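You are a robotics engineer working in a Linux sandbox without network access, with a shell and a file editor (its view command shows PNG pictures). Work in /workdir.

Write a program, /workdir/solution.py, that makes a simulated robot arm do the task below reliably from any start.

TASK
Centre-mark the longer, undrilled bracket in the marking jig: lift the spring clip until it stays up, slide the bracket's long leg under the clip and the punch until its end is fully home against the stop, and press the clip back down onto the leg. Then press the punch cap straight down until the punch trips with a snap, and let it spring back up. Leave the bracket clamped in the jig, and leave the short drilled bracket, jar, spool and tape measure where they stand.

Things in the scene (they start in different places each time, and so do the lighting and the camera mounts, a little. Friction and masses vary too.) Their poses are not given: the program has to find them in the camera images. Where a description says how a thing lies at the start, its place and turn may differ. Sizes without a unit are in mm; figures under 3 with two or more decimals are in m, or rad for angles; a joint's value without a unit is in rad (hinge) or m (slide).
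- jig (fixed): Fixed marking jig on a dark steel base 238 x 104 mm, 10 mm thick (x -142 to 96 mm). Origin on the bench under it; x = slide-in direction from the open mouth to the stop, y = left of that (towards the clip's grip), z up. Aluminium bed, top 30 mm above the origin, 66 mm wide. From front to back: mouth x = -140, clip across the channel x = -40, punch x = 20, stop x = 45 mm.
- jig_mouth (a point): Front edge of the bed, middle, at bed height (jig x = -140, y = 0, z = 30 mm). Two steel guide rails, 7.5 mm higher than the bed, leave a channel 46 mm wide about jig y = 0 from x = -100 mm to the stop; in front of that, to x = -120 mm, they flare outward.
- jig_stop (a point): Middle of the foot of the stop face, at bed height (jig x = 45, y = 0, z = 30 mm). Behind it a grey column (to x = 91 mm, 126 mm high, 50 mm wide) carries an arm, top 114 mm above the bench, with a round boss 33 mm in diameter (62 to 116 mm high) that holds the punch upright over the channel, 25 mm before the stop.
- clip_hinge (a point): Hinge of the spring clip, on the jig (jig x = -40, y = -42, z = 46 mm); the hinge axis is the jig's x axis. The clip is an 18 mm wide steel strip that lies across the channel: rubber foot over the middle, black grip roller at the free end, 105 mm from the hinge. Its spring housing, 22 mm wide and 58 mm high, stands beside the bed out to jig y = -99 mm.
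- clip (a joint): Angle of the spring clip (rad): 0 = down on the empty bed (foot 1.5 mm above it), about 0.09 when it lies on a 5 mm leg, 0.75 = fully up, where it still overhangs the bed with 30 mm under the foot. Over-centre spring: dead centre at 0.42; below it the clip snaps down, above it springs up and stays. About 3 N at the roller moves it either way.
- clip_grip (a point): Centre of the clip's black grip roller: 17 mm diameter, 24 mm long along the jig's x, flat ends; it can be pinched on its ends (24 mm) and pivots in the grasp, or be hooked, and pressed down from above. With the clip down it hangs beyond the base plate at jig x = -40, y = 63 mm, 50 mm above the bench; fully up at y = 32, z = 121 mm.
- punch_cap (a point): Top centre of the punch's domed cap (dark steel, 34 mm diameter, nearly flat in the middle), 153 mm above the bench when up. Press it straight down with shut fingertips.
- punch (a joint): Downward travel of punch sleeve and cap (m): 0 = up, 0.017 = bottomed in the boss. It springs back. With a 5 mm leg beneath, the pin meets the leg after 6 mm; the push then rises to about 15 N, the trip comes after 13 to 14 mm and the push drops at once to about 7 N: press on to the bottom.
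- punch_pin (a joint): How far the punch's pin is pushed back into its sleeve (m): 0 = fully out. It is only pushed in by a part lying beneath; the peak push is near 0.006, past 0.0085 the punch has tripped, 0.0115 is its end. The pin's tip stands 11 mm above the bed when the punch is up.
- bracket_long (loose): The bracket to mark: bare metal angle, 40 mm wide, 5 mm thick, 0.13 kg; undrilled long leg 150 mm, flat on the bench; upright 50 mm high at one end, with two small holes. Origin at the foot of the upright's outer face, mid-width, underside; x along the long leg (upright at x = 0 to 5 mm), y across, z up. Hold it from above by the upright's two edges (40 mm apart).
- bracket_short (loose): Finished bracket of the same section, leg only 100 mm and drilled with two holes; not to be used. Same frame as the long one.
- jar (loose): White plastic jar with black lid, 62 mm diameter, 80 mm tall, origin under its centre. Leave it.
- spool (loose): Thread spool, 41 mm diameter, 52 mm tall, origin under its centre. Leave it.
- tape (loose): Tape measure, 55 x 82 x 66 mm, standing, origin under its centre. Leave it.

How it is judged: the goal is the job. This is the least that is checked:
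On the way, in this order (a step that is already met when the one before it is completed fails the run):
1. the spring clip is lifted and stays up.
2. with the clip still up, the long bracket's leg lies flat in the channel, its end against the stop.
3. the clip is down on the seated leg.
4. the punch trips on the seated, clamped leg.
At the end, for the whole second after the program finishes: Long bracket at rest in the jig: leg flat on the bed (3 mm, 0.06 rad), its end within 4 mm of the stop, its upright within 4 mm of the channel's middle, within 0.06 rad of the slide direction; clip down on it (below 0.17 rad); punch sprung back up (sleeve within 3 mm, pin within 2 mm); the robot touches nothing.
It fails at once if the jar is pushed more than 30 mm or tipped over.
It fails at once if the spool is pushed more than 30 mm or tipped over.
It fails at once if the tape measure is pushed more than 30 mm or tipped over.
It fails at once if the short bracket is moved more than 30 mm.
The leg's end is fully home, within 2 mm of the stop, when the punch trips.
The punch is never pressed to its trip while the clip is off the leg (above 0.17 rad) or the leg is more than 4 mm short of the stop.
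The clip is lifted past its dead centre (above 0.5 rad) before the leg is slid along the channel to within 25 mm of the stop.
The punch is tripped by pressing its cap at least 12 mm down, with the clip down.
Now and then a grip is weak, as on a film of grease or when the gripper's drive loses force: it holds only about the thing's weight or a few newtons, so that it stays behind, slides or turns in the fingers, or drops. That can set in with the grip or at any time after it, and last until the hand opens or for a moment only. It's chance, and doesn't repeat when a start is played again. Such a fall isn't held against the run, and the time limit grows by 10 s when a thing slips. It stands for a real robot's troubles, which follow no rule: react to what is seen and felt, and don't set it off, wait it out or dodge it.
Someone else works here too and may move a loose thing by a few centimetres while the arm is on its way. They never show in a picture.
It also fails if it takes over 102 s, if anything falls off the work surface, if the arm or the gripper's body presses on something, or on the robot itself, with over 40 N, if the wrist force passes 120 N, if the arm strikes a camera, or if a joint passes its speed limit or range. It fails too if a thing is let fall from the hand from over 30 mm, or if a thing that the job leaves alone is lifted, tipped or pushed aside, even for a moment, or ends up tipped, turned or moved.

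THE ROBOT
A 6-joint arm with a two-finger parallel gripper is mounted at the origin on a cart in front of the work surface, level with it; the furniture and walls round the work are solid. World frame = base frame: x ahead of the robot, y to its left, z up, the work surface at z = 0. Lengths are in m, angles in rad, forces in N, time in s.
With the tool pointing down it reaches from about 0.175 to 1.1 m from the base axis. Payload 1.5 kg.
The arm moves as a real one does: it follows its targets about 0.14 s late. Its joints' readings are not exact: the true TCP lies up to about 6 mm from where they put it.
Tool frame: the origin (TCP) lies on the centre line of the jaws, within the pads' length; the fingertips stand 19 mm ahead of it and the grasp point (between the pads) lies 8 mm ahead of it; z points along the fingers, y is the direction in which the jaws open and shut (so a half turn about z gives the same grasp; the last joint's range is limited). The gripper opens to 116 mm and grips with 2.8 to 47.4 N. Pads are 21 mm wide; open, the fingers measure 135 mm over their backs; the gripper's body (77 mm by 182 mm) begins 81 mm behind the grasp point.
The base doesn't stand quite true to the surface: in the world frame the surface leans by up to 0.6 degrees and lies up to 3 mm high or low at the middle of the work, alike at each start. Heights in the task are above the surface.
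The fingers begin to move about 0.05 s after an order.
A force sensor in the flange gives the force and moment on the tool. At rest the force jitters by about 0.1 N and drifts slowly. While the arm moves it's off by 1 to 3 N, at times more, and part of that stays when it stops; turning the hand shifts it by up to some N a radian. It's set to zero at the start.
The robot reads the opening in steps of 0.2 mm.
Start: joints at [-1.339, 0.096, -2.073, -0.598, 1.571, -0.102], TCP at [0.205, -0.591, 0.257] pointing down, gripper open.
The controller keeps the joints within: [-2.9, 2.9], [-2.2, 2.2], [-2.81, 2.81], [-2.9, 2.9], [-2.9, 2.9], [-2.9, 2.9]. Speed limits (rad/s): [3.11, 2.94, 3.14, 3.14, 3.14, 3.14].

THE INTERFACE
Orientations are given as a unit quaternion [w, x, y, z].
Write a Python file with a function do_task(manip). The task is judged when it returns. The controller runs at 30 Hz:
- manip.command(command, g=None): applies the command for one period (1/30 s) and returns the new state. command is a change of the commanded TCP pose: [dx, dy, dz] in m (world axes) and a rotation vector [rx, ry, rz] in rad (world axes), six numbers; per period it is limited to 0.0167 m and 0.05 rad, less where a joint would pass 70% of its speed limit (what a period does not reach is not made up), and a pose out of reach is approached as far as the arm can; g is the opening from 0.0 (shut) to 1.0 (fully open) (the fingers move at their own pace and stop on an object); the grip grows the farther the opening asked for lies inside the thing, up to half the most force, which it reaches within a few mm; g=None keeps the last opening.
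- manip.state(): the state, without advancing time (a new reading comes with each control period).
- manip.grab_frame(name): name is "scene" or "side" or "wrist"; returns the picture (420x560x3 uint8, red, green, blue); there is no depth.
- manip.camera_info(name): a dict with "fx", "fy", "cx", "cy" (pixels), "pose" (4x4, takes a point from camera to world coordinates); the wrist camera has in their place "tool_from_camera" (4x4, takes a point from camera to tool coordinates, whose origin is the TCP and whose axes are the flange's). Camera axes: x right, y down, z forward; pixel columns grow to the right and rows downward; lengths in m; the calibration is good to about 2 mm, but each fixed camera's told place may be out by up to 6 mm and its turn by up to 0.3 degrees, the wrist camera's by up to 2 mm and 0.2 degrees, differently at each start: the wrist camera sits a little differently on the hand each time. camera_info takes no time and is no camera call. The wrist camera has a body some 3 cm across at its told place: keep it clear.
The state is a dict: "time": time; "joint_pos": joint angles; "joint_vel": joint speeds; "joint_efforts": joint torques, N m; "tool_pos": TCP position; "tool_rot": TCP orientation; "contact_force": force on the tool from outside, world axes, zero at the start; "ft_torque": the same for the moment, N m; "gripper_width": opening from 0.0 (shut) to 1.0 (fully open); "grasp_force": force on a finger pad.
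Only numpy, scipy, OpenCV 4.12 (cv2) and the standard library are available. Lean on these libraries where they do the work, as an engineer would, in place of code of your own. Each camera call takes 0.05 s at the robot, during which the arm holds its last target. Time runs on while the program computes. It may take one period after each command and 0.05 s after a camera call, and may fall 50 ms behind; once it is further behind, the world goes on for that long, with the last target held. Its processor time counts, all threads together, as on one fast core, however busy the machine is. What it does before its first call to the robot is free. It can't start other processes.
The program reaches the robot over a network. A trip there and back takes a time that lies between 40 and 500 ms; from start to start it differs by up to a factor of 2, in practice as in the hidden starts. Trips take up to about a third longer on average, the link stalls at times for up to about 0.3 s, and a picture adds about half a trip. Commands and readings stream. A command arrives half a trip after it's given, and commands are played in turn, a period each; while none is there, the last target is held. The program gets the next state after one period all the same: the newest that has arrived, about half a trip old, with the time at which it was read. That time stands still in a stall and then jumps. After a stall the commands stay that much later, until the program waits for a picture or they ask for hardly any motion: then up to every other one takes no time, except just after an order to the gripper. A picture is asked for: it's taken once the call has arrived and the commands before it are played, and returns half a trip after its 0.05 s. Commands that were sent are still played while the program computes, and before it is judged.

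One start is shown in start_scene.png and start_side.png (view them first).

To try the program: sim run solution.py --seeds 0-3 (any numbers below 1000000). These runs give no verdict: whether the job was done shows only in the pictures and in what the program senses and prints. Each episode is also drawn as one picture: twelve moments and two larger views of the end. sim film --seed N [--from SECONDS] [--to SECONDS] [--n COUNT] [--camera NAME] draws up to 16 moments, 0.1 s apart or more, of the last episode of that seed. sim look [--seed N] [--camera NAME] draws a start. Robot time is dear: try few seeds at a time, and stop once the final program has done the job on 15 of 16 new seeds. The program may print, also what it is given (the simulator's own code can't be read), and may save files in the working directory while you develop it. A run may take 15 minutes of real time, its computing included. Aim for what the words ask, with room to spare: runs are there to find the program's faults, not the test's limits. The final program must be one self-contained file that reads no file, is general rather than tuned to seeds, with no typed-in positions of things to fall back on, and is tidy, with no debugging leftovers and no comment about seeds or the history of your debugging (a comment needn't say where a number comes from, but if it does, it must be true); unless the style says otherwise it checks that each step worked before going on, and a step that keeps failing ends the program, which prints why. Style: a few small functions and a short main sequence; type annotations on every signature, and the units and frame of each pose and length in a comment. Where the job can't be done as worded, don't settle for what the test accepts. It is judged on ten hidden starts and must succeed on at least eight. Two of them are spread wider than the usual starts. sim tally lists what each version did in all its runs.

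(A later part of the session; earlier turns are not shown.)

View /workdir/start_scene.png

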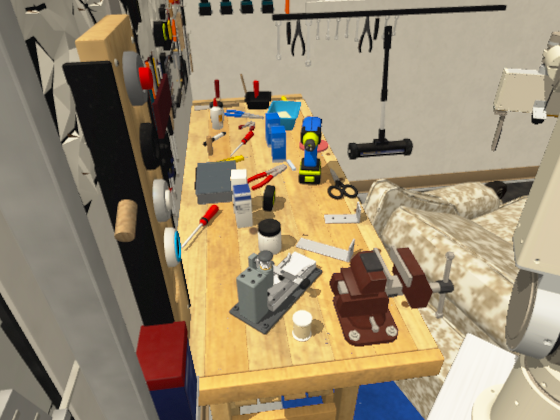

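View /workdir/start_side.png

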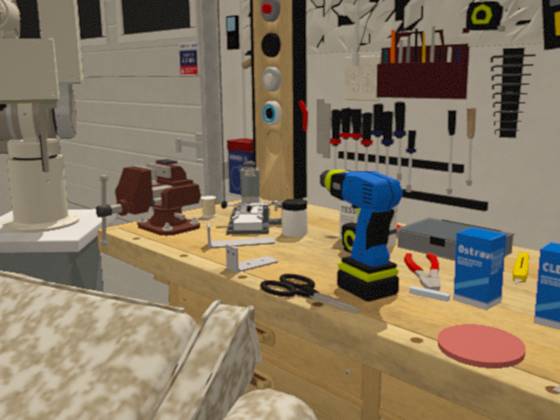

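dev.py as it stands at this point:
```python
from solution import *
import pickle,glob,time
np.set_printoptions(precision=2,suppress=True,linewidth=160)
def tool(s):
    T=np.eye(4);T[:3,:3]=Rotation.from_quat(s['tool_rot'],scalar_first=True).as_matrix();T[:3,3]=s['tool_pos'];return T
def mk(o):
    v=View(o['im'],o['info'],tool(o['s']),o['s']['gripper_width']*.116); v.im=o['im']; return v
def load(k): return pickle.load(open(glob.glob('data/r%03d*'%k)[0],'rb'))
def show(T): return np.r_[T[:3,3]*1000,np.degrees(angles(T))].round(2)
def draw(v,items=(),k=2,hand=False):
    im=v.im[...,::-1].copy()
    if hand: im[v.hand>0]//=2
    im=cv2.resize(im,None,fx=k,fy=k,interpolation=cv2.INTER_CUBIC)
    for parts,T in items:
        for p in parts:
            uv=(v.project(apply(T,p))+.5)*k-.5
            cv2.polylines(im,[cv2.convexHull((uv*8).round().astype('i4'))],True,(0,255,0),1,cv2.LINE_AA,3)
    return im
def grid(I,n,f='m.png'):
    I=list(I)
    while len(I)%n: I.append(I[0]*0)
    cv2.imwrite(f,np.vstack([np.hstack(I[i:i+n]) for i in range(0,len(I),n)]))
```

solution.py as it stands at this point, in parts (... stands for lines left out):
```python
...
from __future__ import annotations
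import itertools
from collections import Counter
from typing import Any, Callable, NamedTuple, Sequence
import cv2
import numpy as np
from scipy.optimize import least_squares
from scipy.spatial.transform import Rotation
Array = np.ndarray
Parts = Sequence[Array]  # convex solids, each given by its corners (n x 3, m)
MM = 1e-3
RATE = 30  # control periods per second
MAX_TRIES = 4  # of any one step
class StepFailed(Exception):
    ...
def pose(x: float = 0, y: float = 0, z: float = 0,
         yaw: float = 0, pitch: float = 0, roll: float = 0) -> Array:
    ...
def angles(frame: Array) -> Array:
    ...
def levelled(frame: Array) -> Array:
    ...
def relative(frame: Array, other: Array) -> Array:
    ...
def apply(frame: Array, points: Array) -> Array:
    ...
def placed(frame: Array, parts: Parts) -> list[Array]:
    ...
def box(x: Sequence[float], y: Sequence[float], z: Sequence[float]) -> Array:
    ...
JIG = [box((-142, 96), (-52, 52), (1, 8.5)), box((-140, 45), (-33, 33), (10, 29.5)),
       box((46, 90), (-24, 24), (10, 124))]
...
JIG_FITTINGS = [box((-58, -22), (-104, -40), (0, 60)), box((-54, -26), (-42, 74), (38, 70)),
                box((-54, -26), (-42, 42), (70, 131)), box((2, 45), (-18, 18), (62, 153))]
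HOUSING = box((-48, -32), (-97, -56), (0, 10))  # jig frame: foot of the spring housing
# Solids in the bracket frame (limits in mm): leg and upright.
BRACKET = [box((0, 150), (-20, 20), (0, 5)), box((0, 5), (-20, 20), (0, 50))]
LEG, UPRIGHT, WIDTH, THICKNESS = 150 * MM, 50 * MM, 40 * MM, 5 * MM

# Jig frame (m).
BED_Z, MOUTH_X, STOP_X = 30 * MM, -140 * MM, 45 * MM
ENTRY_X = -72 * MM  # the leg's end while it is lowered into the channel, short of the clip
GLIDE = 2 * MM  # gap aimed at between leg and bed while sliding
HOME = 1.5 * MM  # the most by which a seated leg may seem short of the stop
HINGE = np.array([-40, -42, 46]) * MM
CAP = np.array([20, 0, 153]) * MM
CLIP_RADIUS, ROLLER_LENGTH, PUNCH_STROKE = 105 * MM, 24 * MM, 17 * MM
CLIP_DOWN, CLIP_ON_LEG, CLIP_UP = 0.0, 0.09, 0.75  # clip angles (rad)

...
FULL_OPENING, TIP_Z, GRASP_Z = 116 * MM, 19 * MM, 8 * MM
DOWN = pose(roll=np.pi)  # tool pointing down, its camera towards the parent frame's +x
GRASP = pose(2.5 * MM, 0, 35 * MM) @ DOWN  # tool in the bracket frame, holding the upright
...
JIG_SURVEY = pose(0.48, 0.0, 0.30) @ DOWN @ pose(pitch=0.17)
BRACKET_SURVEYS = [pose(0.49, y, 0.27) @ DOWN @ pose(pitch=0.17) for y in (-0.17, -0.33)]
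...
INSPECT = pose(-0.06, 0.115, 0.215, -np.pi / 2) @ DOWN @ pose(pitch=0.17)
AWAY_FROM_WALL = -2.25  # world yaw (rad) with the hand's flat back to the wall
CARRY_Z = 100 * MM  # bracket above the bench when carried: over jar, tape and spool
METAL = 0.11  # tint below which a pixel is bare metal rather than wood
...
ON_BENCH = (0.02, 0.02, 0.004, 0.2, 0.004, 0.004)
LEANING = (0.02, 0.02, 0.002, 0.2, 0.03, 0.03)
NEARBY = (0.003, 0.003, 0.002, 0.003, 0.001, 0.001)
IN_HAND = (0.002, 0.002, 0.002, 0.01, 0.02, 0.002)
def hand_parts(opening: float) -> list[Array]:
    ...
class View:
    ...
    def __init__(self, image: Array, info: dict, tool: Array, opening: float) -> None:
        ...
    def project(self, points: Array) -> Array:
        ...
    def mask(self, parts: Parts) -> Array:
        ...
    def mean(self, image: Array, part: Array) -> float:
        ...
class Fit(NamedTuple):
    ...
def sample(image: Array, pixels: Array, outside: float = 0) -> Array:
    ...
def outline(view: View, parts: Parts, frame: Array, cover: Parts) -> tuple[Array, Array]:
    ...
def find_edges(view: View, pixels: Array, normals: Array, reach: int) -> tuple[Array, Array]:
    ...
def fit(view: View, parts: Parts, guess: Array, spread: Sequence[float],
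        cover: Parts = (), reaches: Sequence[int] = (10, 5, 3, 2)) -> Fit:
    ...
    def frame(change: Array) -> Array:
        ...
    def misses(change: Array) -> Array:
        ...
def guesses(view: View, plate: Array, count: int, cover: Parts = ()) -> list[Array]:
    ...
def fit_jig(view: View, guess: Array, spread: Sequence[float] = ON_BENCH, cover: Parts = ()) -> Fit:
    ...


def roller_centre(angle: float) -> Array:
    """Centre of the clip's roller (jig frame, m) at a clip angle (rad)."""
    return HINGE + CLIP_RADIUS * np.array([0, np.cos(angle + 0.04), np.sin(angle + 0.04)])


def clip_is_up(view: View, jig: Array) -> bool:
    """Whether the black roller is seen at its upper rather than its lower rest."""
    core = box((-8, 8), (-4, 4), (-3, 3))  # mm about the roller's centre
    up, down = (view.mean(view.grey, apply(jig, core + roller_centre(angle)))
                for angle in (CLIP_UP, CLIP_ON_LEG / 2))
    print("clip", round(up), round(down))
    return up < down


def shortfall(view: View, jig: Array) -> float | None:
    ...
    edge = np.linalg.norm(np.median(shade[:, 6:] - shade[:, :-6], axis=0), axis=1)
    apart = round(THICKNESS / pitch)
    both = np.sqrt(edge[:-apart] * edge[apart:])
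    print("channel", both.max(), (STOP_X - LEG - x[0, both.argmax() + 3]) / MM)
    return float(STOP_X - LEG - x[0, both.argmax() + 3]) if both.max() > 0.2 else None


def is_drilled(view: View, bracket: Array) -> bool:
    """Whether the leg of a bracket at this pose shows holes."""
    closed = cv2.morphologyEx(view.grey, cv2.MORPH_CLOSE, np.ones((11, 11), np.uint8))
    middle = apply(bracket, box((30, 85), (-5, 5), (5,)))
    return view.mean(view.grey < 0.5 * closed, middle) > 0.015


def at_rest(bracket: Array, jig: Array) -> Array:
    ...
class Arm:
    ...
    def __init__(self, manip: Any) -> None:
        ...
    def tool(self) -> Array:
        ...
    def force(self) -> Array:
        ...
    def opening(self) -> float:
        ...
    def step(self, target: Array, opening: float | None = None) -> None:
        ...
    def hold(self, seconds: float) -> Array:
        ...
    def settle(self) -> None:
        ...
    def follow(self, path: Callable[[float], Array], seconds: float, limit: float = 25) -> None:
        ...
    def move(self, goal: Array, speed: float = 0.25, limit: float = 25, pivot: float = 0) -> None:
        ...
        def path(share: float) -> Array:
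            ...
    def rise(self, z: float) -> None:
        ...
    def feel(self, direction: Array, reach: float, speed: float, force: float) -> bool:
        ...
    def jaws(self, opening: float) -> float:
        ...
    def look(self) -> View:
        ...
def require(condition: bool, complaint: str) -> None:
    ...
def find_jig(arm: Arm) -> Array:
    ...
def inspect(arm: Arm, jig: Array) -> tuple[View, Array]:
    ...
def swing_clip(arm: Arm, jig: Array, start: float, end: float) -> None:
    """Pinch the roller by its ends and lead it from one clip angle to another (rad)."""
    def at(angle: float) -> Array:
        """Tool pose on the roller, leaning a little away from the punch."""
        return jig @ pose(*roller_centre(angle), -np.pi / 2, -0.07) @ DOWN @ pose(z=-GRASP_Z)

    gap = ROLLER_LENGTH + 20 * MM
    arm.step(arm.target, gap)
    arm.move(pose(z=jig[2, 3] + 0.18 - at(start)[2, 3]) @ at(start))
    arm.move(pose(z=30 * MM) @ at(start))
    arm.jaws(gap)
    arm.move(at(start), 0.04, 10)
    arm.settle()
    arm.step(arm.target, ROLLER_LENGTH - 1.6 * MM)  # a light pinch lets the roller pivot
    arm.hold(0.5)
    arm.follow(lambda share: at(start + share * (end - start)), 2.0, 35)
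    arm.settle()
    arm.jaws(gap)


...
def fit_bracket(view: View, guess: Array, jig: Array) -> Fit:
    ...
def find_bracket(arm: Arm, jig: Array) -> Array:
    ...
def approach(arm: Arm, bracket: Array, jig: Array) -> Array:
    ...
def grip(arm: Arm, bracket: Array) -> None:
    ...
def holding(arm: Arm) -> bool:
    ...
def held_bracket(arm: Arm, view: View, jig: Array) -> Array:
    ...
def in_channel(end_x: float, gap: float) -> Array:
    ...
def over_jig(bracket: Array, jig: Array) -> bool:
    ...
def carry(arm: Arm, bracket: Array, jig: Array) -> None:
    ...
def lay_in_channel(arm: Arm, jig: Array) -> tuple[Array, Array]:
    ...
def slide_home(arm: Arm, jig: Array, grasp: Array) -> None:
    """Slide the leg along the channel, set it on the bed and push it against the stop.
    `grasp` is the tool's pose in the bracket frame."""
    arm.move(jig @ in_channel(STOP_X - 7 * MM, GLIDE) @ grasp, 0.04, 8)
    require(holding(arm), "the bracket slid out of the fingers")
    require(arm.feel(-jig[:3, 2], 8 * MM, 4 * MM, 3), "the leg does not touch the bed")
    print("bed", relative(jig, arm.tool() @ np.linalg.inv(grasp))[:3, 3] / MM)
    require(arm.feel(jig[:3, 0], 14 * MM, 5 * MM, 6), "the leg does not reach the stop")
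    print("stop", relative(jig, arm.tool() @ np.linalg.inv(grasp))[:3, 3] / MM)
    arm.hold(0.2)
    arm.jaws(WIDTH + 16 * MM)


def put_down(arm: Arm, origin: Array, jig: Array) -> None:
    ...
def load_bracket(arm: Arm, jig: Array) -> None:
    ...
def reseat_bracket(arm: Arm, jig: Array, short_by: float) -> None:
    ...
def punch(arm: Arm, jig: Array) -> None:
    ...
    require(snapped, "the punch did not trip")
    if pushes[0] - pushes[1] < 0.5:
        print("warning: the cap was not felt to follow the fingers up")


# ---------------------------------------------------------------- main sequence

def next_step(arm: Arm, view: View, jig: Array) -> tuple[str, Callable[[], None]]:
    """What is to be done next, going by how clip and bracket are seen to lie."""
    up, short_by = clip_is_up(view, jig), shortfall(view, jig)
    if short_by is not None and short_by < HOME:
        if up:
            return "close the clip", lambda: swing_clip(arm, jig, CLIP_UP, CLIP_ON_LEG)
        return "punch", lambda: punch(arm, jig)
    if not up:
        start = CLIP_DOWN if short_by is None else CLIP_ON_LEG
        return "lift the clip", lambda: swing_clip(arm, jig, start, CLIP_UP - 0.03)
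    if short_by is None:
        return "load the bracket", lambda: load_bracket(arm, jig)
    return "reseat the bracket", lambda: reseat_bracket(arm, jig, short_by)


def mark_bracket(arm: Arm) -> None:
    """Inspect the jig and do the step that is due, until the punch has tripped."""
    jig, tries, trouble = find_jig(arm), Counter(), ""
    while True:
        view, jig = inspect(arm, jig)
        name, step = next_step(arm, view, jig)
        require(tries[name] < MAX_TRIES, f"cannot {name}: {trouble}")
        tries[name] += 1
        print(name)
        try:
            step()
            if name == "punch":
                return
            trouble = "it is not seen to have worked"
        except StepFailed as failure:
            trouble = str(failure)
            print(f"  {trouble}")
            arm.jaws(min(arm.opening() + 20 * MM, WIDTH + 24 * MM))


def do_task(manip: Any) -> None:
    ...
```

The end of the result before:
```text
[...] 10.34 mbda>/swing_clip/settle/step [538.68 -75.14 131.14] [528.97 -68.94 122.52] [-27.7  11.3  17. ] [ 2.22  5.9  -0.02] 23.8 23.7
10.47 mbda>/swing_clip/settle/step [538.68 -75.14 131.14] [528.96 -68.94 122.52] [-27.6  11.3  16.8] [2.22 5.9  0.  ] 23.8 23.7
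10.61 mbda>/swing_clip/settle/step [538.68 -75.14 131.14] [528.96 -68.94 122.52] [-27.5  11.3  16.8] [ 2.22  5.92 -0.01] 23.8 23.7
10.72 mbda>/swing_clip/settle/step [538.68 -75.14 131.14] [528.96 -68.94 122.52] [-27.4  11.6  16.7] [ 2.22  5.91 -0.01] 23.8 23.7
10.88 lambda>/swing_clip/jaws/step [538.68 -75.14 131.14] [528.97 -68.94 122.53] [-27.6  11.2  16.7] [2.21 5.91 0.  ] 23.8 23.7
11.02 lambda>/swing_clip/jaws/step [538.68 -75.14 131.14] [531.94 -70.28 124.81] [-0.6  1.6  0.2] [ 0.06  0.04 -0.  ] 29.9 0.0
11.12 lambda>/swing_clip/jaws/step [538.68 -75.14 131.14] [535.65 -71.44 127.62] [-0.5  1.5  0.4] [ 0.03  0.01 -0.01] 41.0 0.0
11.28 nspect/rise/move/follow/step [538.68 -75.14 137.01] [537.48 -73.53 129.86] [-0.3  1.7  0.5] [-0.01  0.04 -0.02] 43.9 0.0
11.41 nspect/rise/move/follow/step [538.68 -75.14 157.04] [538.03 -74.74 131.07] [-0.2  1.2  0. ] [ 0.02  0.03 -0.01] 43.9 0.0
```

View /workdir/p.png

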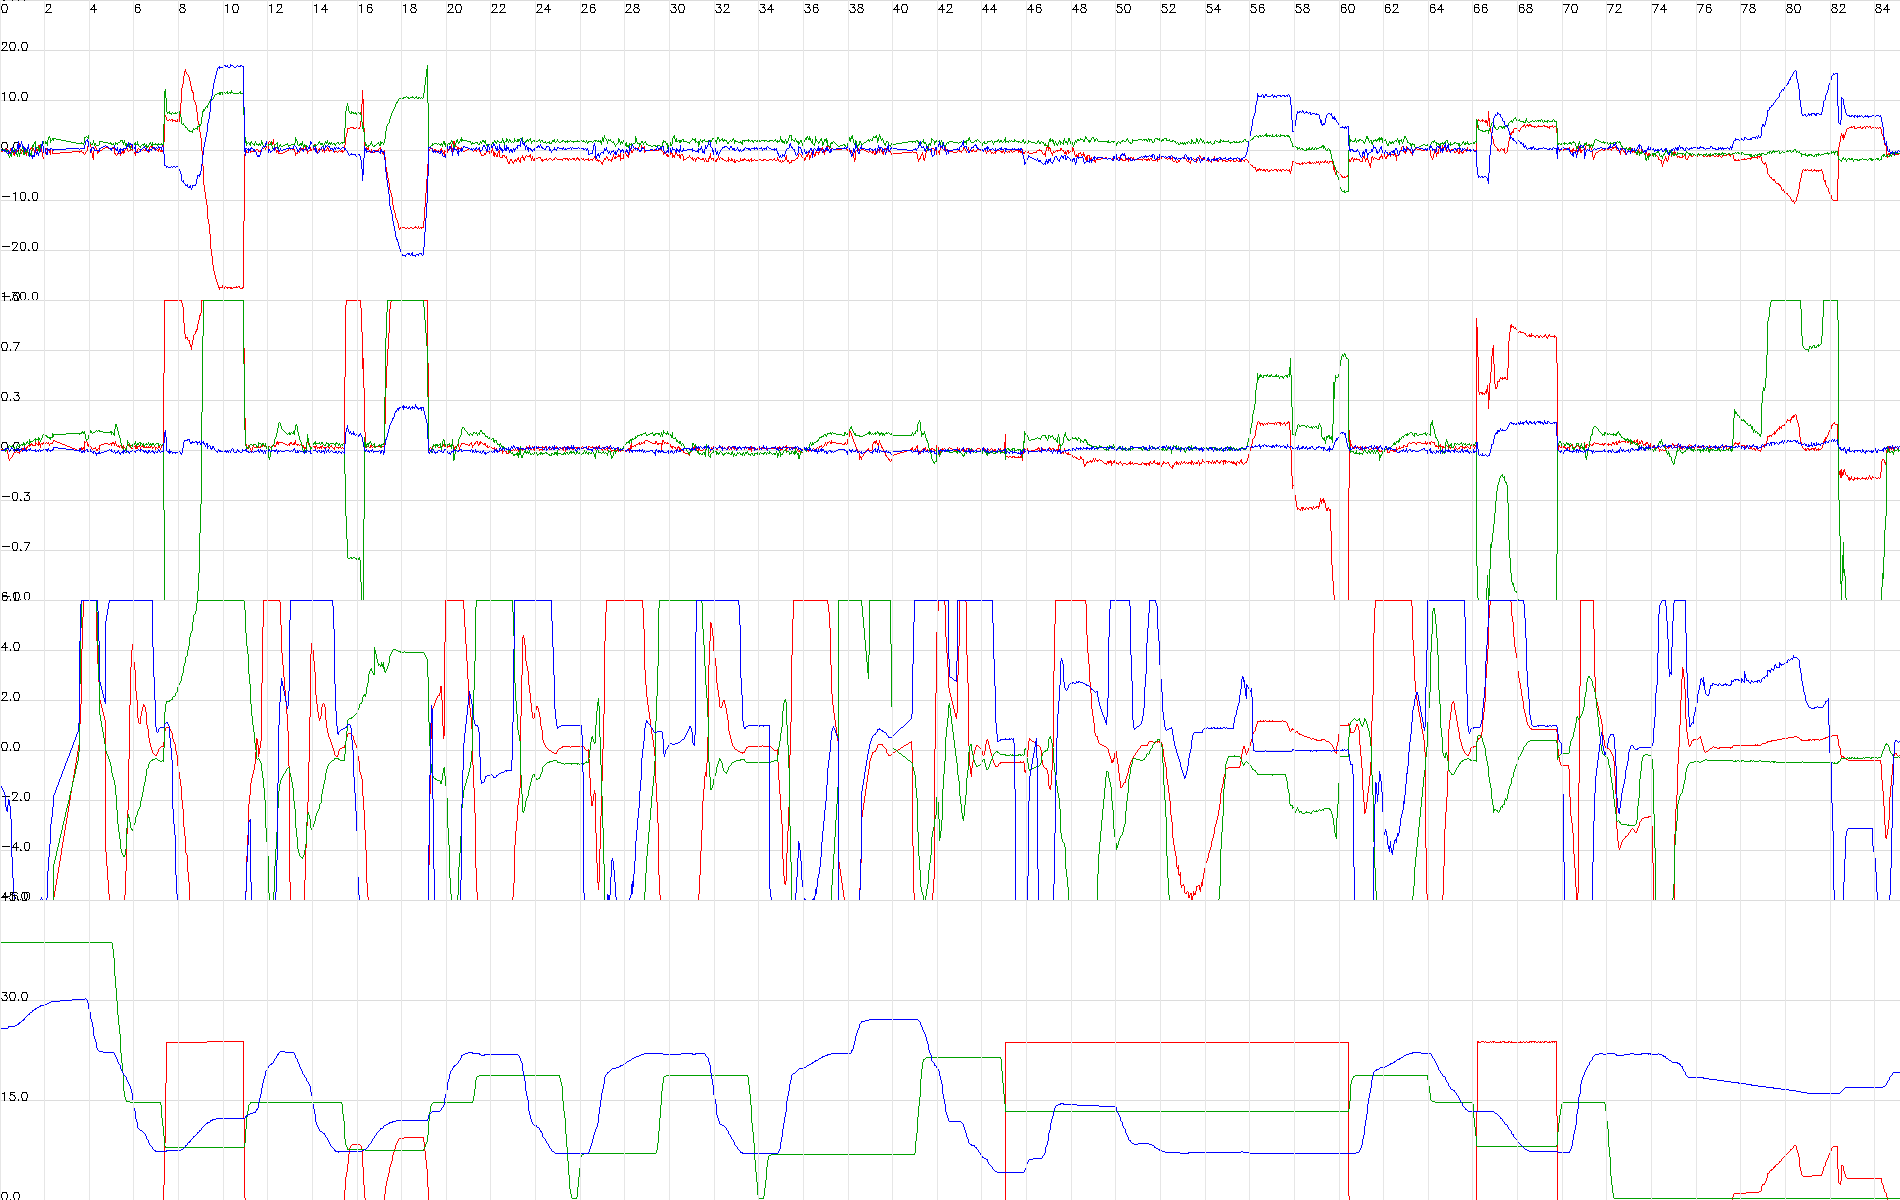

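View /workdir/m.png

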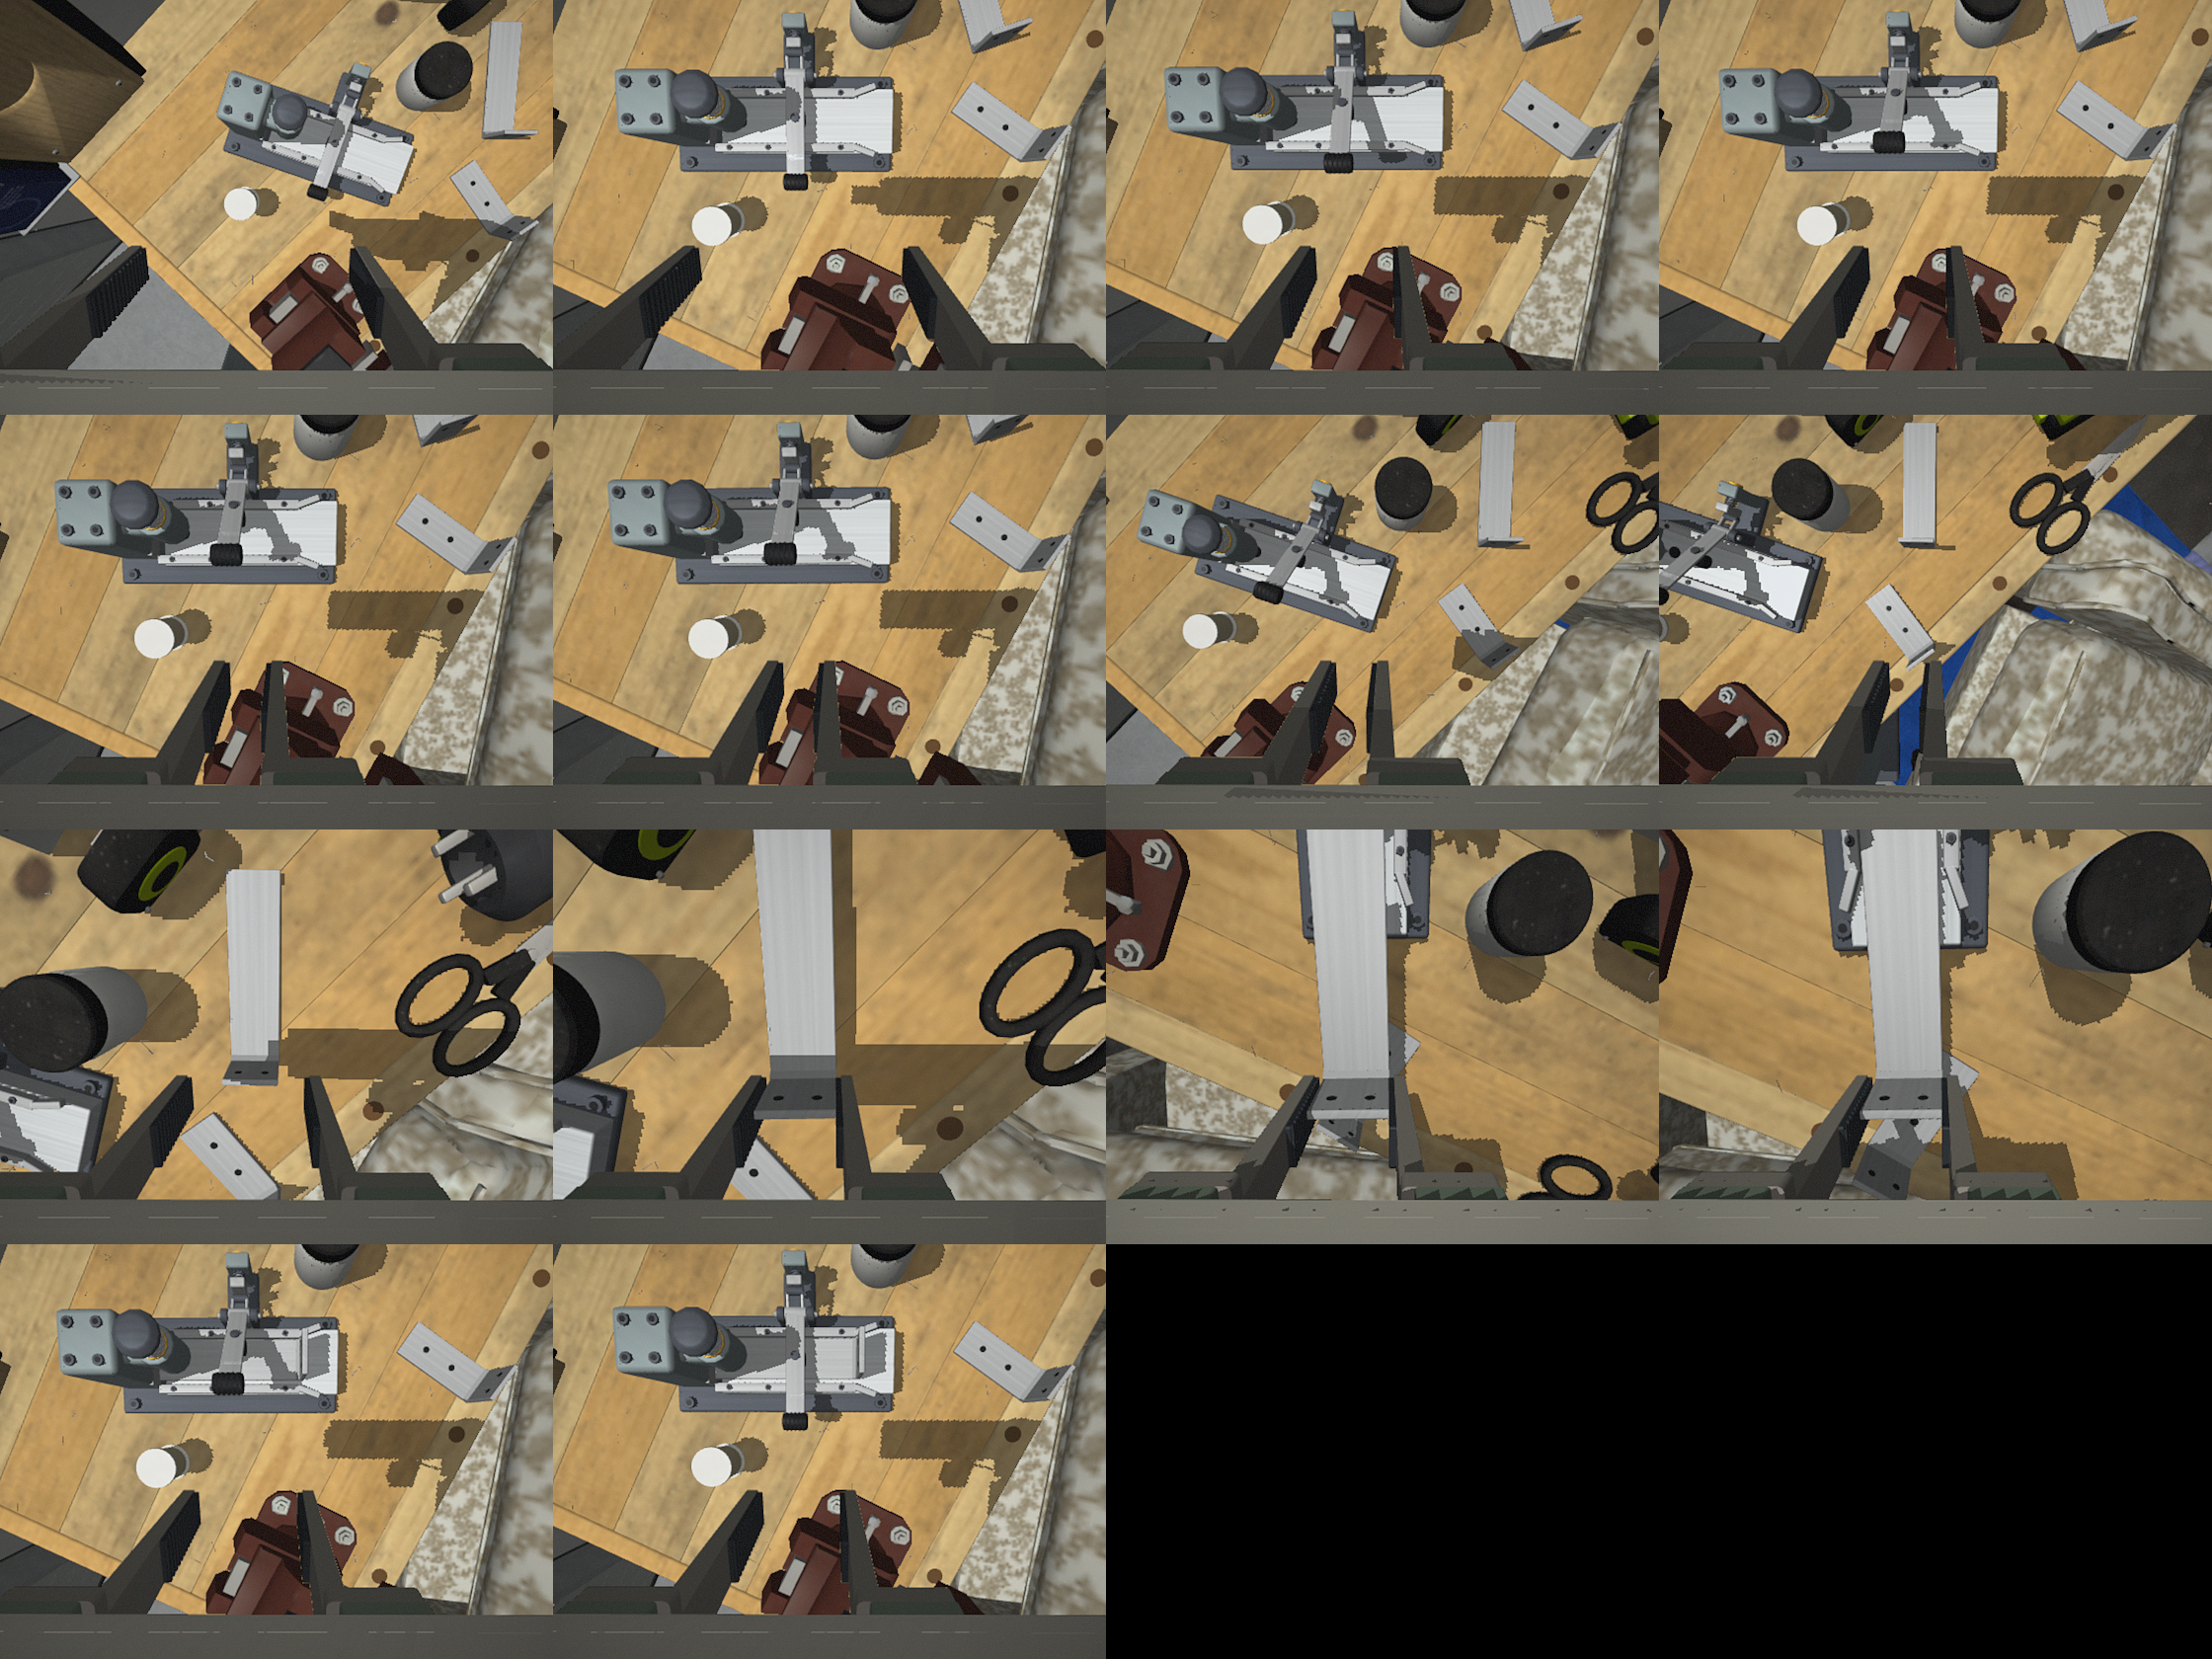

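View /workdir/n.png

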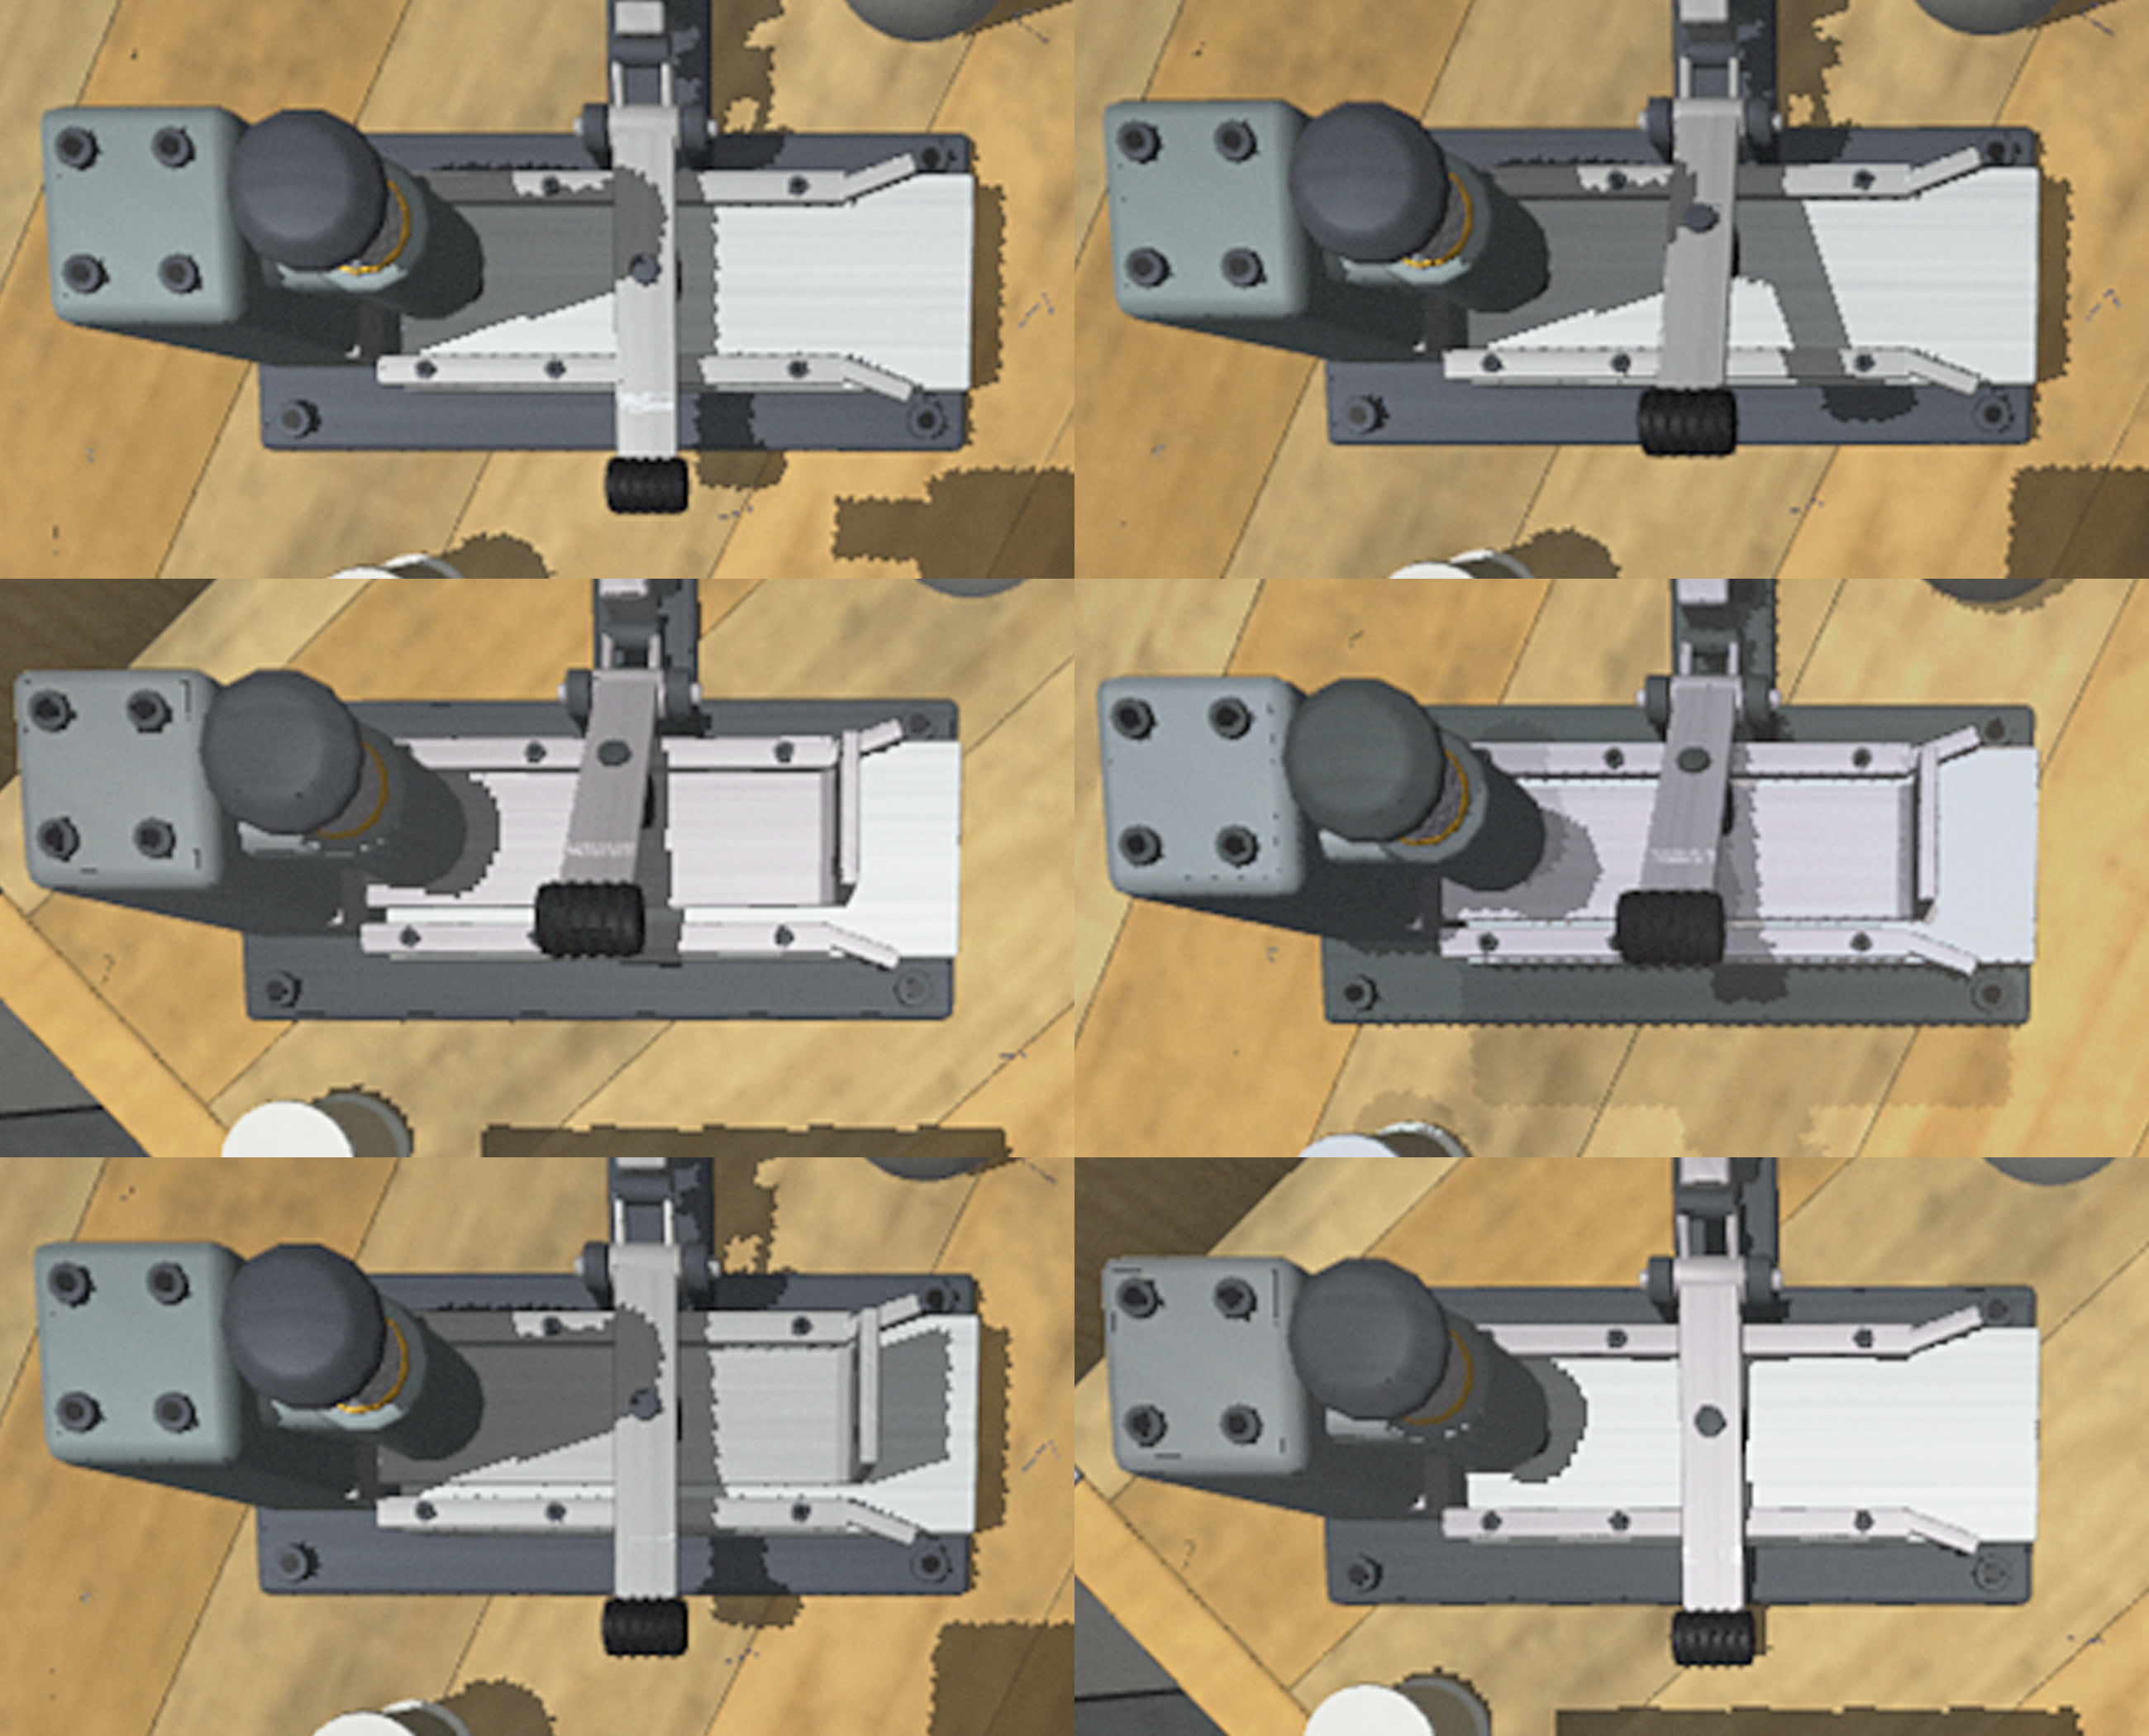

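```bash
cd /workdir; python3 - <<'E'
s=open('solution.py').read()
def rep(a,b):
    global s
    assert s.count(a)==1,a
    s=s.replace(a,b)
a=s.index('def clip_is_up');b=s.index('def is_drilled')
s=s[:a]+'''def clip_angle(view: View, jig: Array) -> float:
    """The clip angle (rad) at which the black roller is seen; coarse for small angles."""
    roller = box((-11, 11), (-7, 7), (-2, 2))  # mm about the roller's centre
    options = np.arange(CLIP_DOWN, CLIP_UP + 0.05, 0.025)
    shades = [view.mean(view.grey, apply(jig, roller + roller_centre(a))) for a in options]
    return float(options[np.argmin(shades)])


def shortfall(view: View, jig: Array) -> float | None:
    """How far (m) a bracket lying in the channel is short of the stop, or None if there is
    none. Its upright's top shows as a metal stripe, brighter than the face beside it."""
    pitch = 0.25 * MM
    x, y = np.meshgrid(np.arange(-0.205, -0.092, pitch), np.linspace(-15, 15, 16) * MM)
    pixels = view.project(apply(jig, np.dstack([x, y, np.full_like(x, BED_Z + UPRIGHT)])))
    shade = np.log(sample(view.colour, pixels) + 10)
    edge = np.median(shade[:, :-6] - shade[:, 6:], axis=0)  # per colour, at x[0, 3:-3]
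    wide = round(THICKNESS / pitch)
    outer, inner = np.abs(edge[:-wide]).max(axis=1), edge[wide:].mean(axis=1)
    metal = np.median(sample(view.tint, pixels), axis=0)[3 + wide // 2:][:len(inner)] < METAL
    score = inner * np.sqrt(outer) * metal
    print("channel", round(score.max(), 2), round((STOP_X - LEG - x[0, score.argmax() + 3]) / MM, 2))
    return float(STOP_X - LEG - x[0, score.argmax() + 3]) if score.max() > 0.06 else None


'''+s[b:]
rep('''    arm.step(arm.target, ROLLER_LENGTH - 1.6 * MM)  # a light pinch lets the roller pivot
    arm.hold(0.5)
''','''    require(abs(arm.jaws(0) - ROLLER_LENGTH) < 3 * MM, "the fingers missed the clip's roller")
''')
a=s.index('def next_step');b=s.index('def mark_bracket')
s=s[:a]+'''def next_step(arm: Arm, view: View, jig: Array, fetched: bool) -> tuple[str, Callable[[], None]]:
    """What is to be done next, going by how the clip and, once `fetched`, the bracket lie."""
    angle, short_by = clip_angle(view, jig), shortfall(view, jig) if fetched else None
    print("clip", round(angle, 2))
    if angle < 0.25:
        angle = CLIP_DOWN if short_by is None else CLIP_ON_LEG
    elif angle > 0.66:
        angle = CLIP_UP
    if short_by is not None and short_by < HOME:
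        if angle > CLIP_ON_LEG:
            return "close the clip", lambda: swing_clip(arm, jig, angle, CLIP_ON_LEG)
        return "punch", lambda: punch(arm, jig)
    if angle < CLIP_UP:
        return "lift the clip", lambda: swing_clip(arm, jig, angle, CLIP_UP - 0.02)
    if short_by is None:
        return "load the bracket", lambda: load_bracket(arm, jig)
    return "reseat the bracket", lambda: reseat_bracket(arm, jig, short_by)


'''+s[b:]
rep("next_step(arm, view, jig)\n",'next_step(arm, view, jig, tries["load the bracket"] > 0)\n')
rep('''    require(arm.feel(jig[:3, 0], 14''','''    arm.move(pose(z=0.5 * MM) @ arm.target)
    require(arm.feel(jig[:3, 0], 14''')
rep("GLIDE = 2 *","GLIDE = 2.5 *")
open('solution.py','w').write(s)
E
cat > t7.py <<'E'
from dev import *
import sys
for k in map(int,sys.argv[1:]):
    fr,log=load(k);V=[mk(f) for f in fr]
    J=max([fit_jig(V[0],g) for g in guesses(V[0],JIG[0],1)],key=lambda f:f.support+V[0].mean(V[0].tint<METAL,apply(f.pose,HOUSING))).pose
    for f,v in zip(fr,V):
        if 'inspect' in f['who']:
            j=fit_jig(v,J); print(k,round(f['s']['time']),show(j.pose),round(j.support,2),round(clip_angle(v,levelled(j.pose)),2),end=' ');shortfall(v,levelled(j.pose))
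E
python3 t7.py 1 2 3 4
cat > t8.py <<'E'
from dev import *
import sys
im=np.full((1200,1600,3),255,'u1');ks=list(map(int,sys.argv[1:]));H=1200//len(ks)
for r,k in enumerate(ks):
    fr,log=load(k)
    i0=[i for i,l in enumerate(log) if 'carry' in l[0]][0]-15; L=log[i0:i0+400]
    M=np.array([tool(l[2])[:3,:3].T@l[2]['ft_torque'] for l in L]);M-=M[:10].mean(0)
    for g in (-.1,0,.1): cv2.line(im,(0,int(r*H+H/2-g*H*3)),(1600,int(r*H+H/2-g*H*3)),(200,200,200))
    for j,col in enumerate([(0,0,255),(0,160,0),(255,0,0)]): cv2.polylines(im,[np.c_[np.arange(len(L))*4,r*H+H/2-M[:,j].clip(-.17,.17)*H*3].astype('i4')],False,col)
cv2.imwrite('m.png',im)
E
python3 t8.py 2 3 4
```

View /workdir/m.png

```text
1 4 [504.24  80.82   2.34 109.5    0.48  -0.28] 0.79 0.0 channel 0.0 28.75
1 13 [504.34  80.9    2.58 109.43   0.57  -0.24] 0.8 0.75 channel 0.0 28.5
1 37 [505.19  80.81   3.05 109.45   0.62  -0.29] 0.78 0.75 channel 0.26 -0.5
1 45 [504.66  81.26   2.96 109.56   0.47  -0.22] 0.8 0.12 channel 0.3 -0.25
2 4 [552.03  81.04   4.76  93.05   0.39  -0.64] 0.9 0.03 channel 0.0 28.5
2 12 [551.61  80.52   4.14  93.02   0.38  -0.62] 0.88 0.73 channel 0.0 28.25
2 39 [551.64  81.61   4.16  92.93   0.36  -0.68] 0.93 0.73 channel 0.48 -0.25
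2 47 [552.06  81.03   4.65  93.1    0.3   -0.7 ] 0.87 0.0 channel 0.45 -0.25
3 4 [575.11   0.98   2.52  70.72   0.18  -0.54] 0.89 0.0 channel 0.0 28.75
3 13 [575.1    1.29   2.51  70.79   0.13  -0.55] 0.88 0.73 channel 0.0 29.0
3 37 [574.82   1.93   2.13  70.6    0.2   -0.66] 0.92 0.73 channel 0.41 -0.0
3 44 [576.33   0.44   3.36  70.69   0.12  -0.7 ] 0.88 0.0 channel 0.48 0.25
4 5 [584.49 -48.63   4.82  70.98   0.28  -0.74] 0.88 0.05 channel 0.01 27.75
4 13 [585.1  -47.65   3.76  70.99   0.35  -0.86] 0.92 0.48 channel 0.01 28.5
4 21 [584.62 -47.76   3.67  71.06   0.36  -0.8 ] 0.91 0.73 channel 0.01 28.75
4 29 [585.01 -47.03   3.66  70.8    0.4   -0.84] 0.93 0.73 channel 0.01 29.25
4 38 [585.18 -47.13   4.2   70.98   0.38  -0.77] 0.95 0.73 channel 0.01 28.5
4 64 [585.19 -46.93   3.96  71.     0.4   -0.82] 0.93 0.73 channel 0.47 -0.75
4 72 [585.9  -48.79   4.76  70.99   0.34  -0.8 ] 0.87 0.05 channel 0.46 -0.5
```

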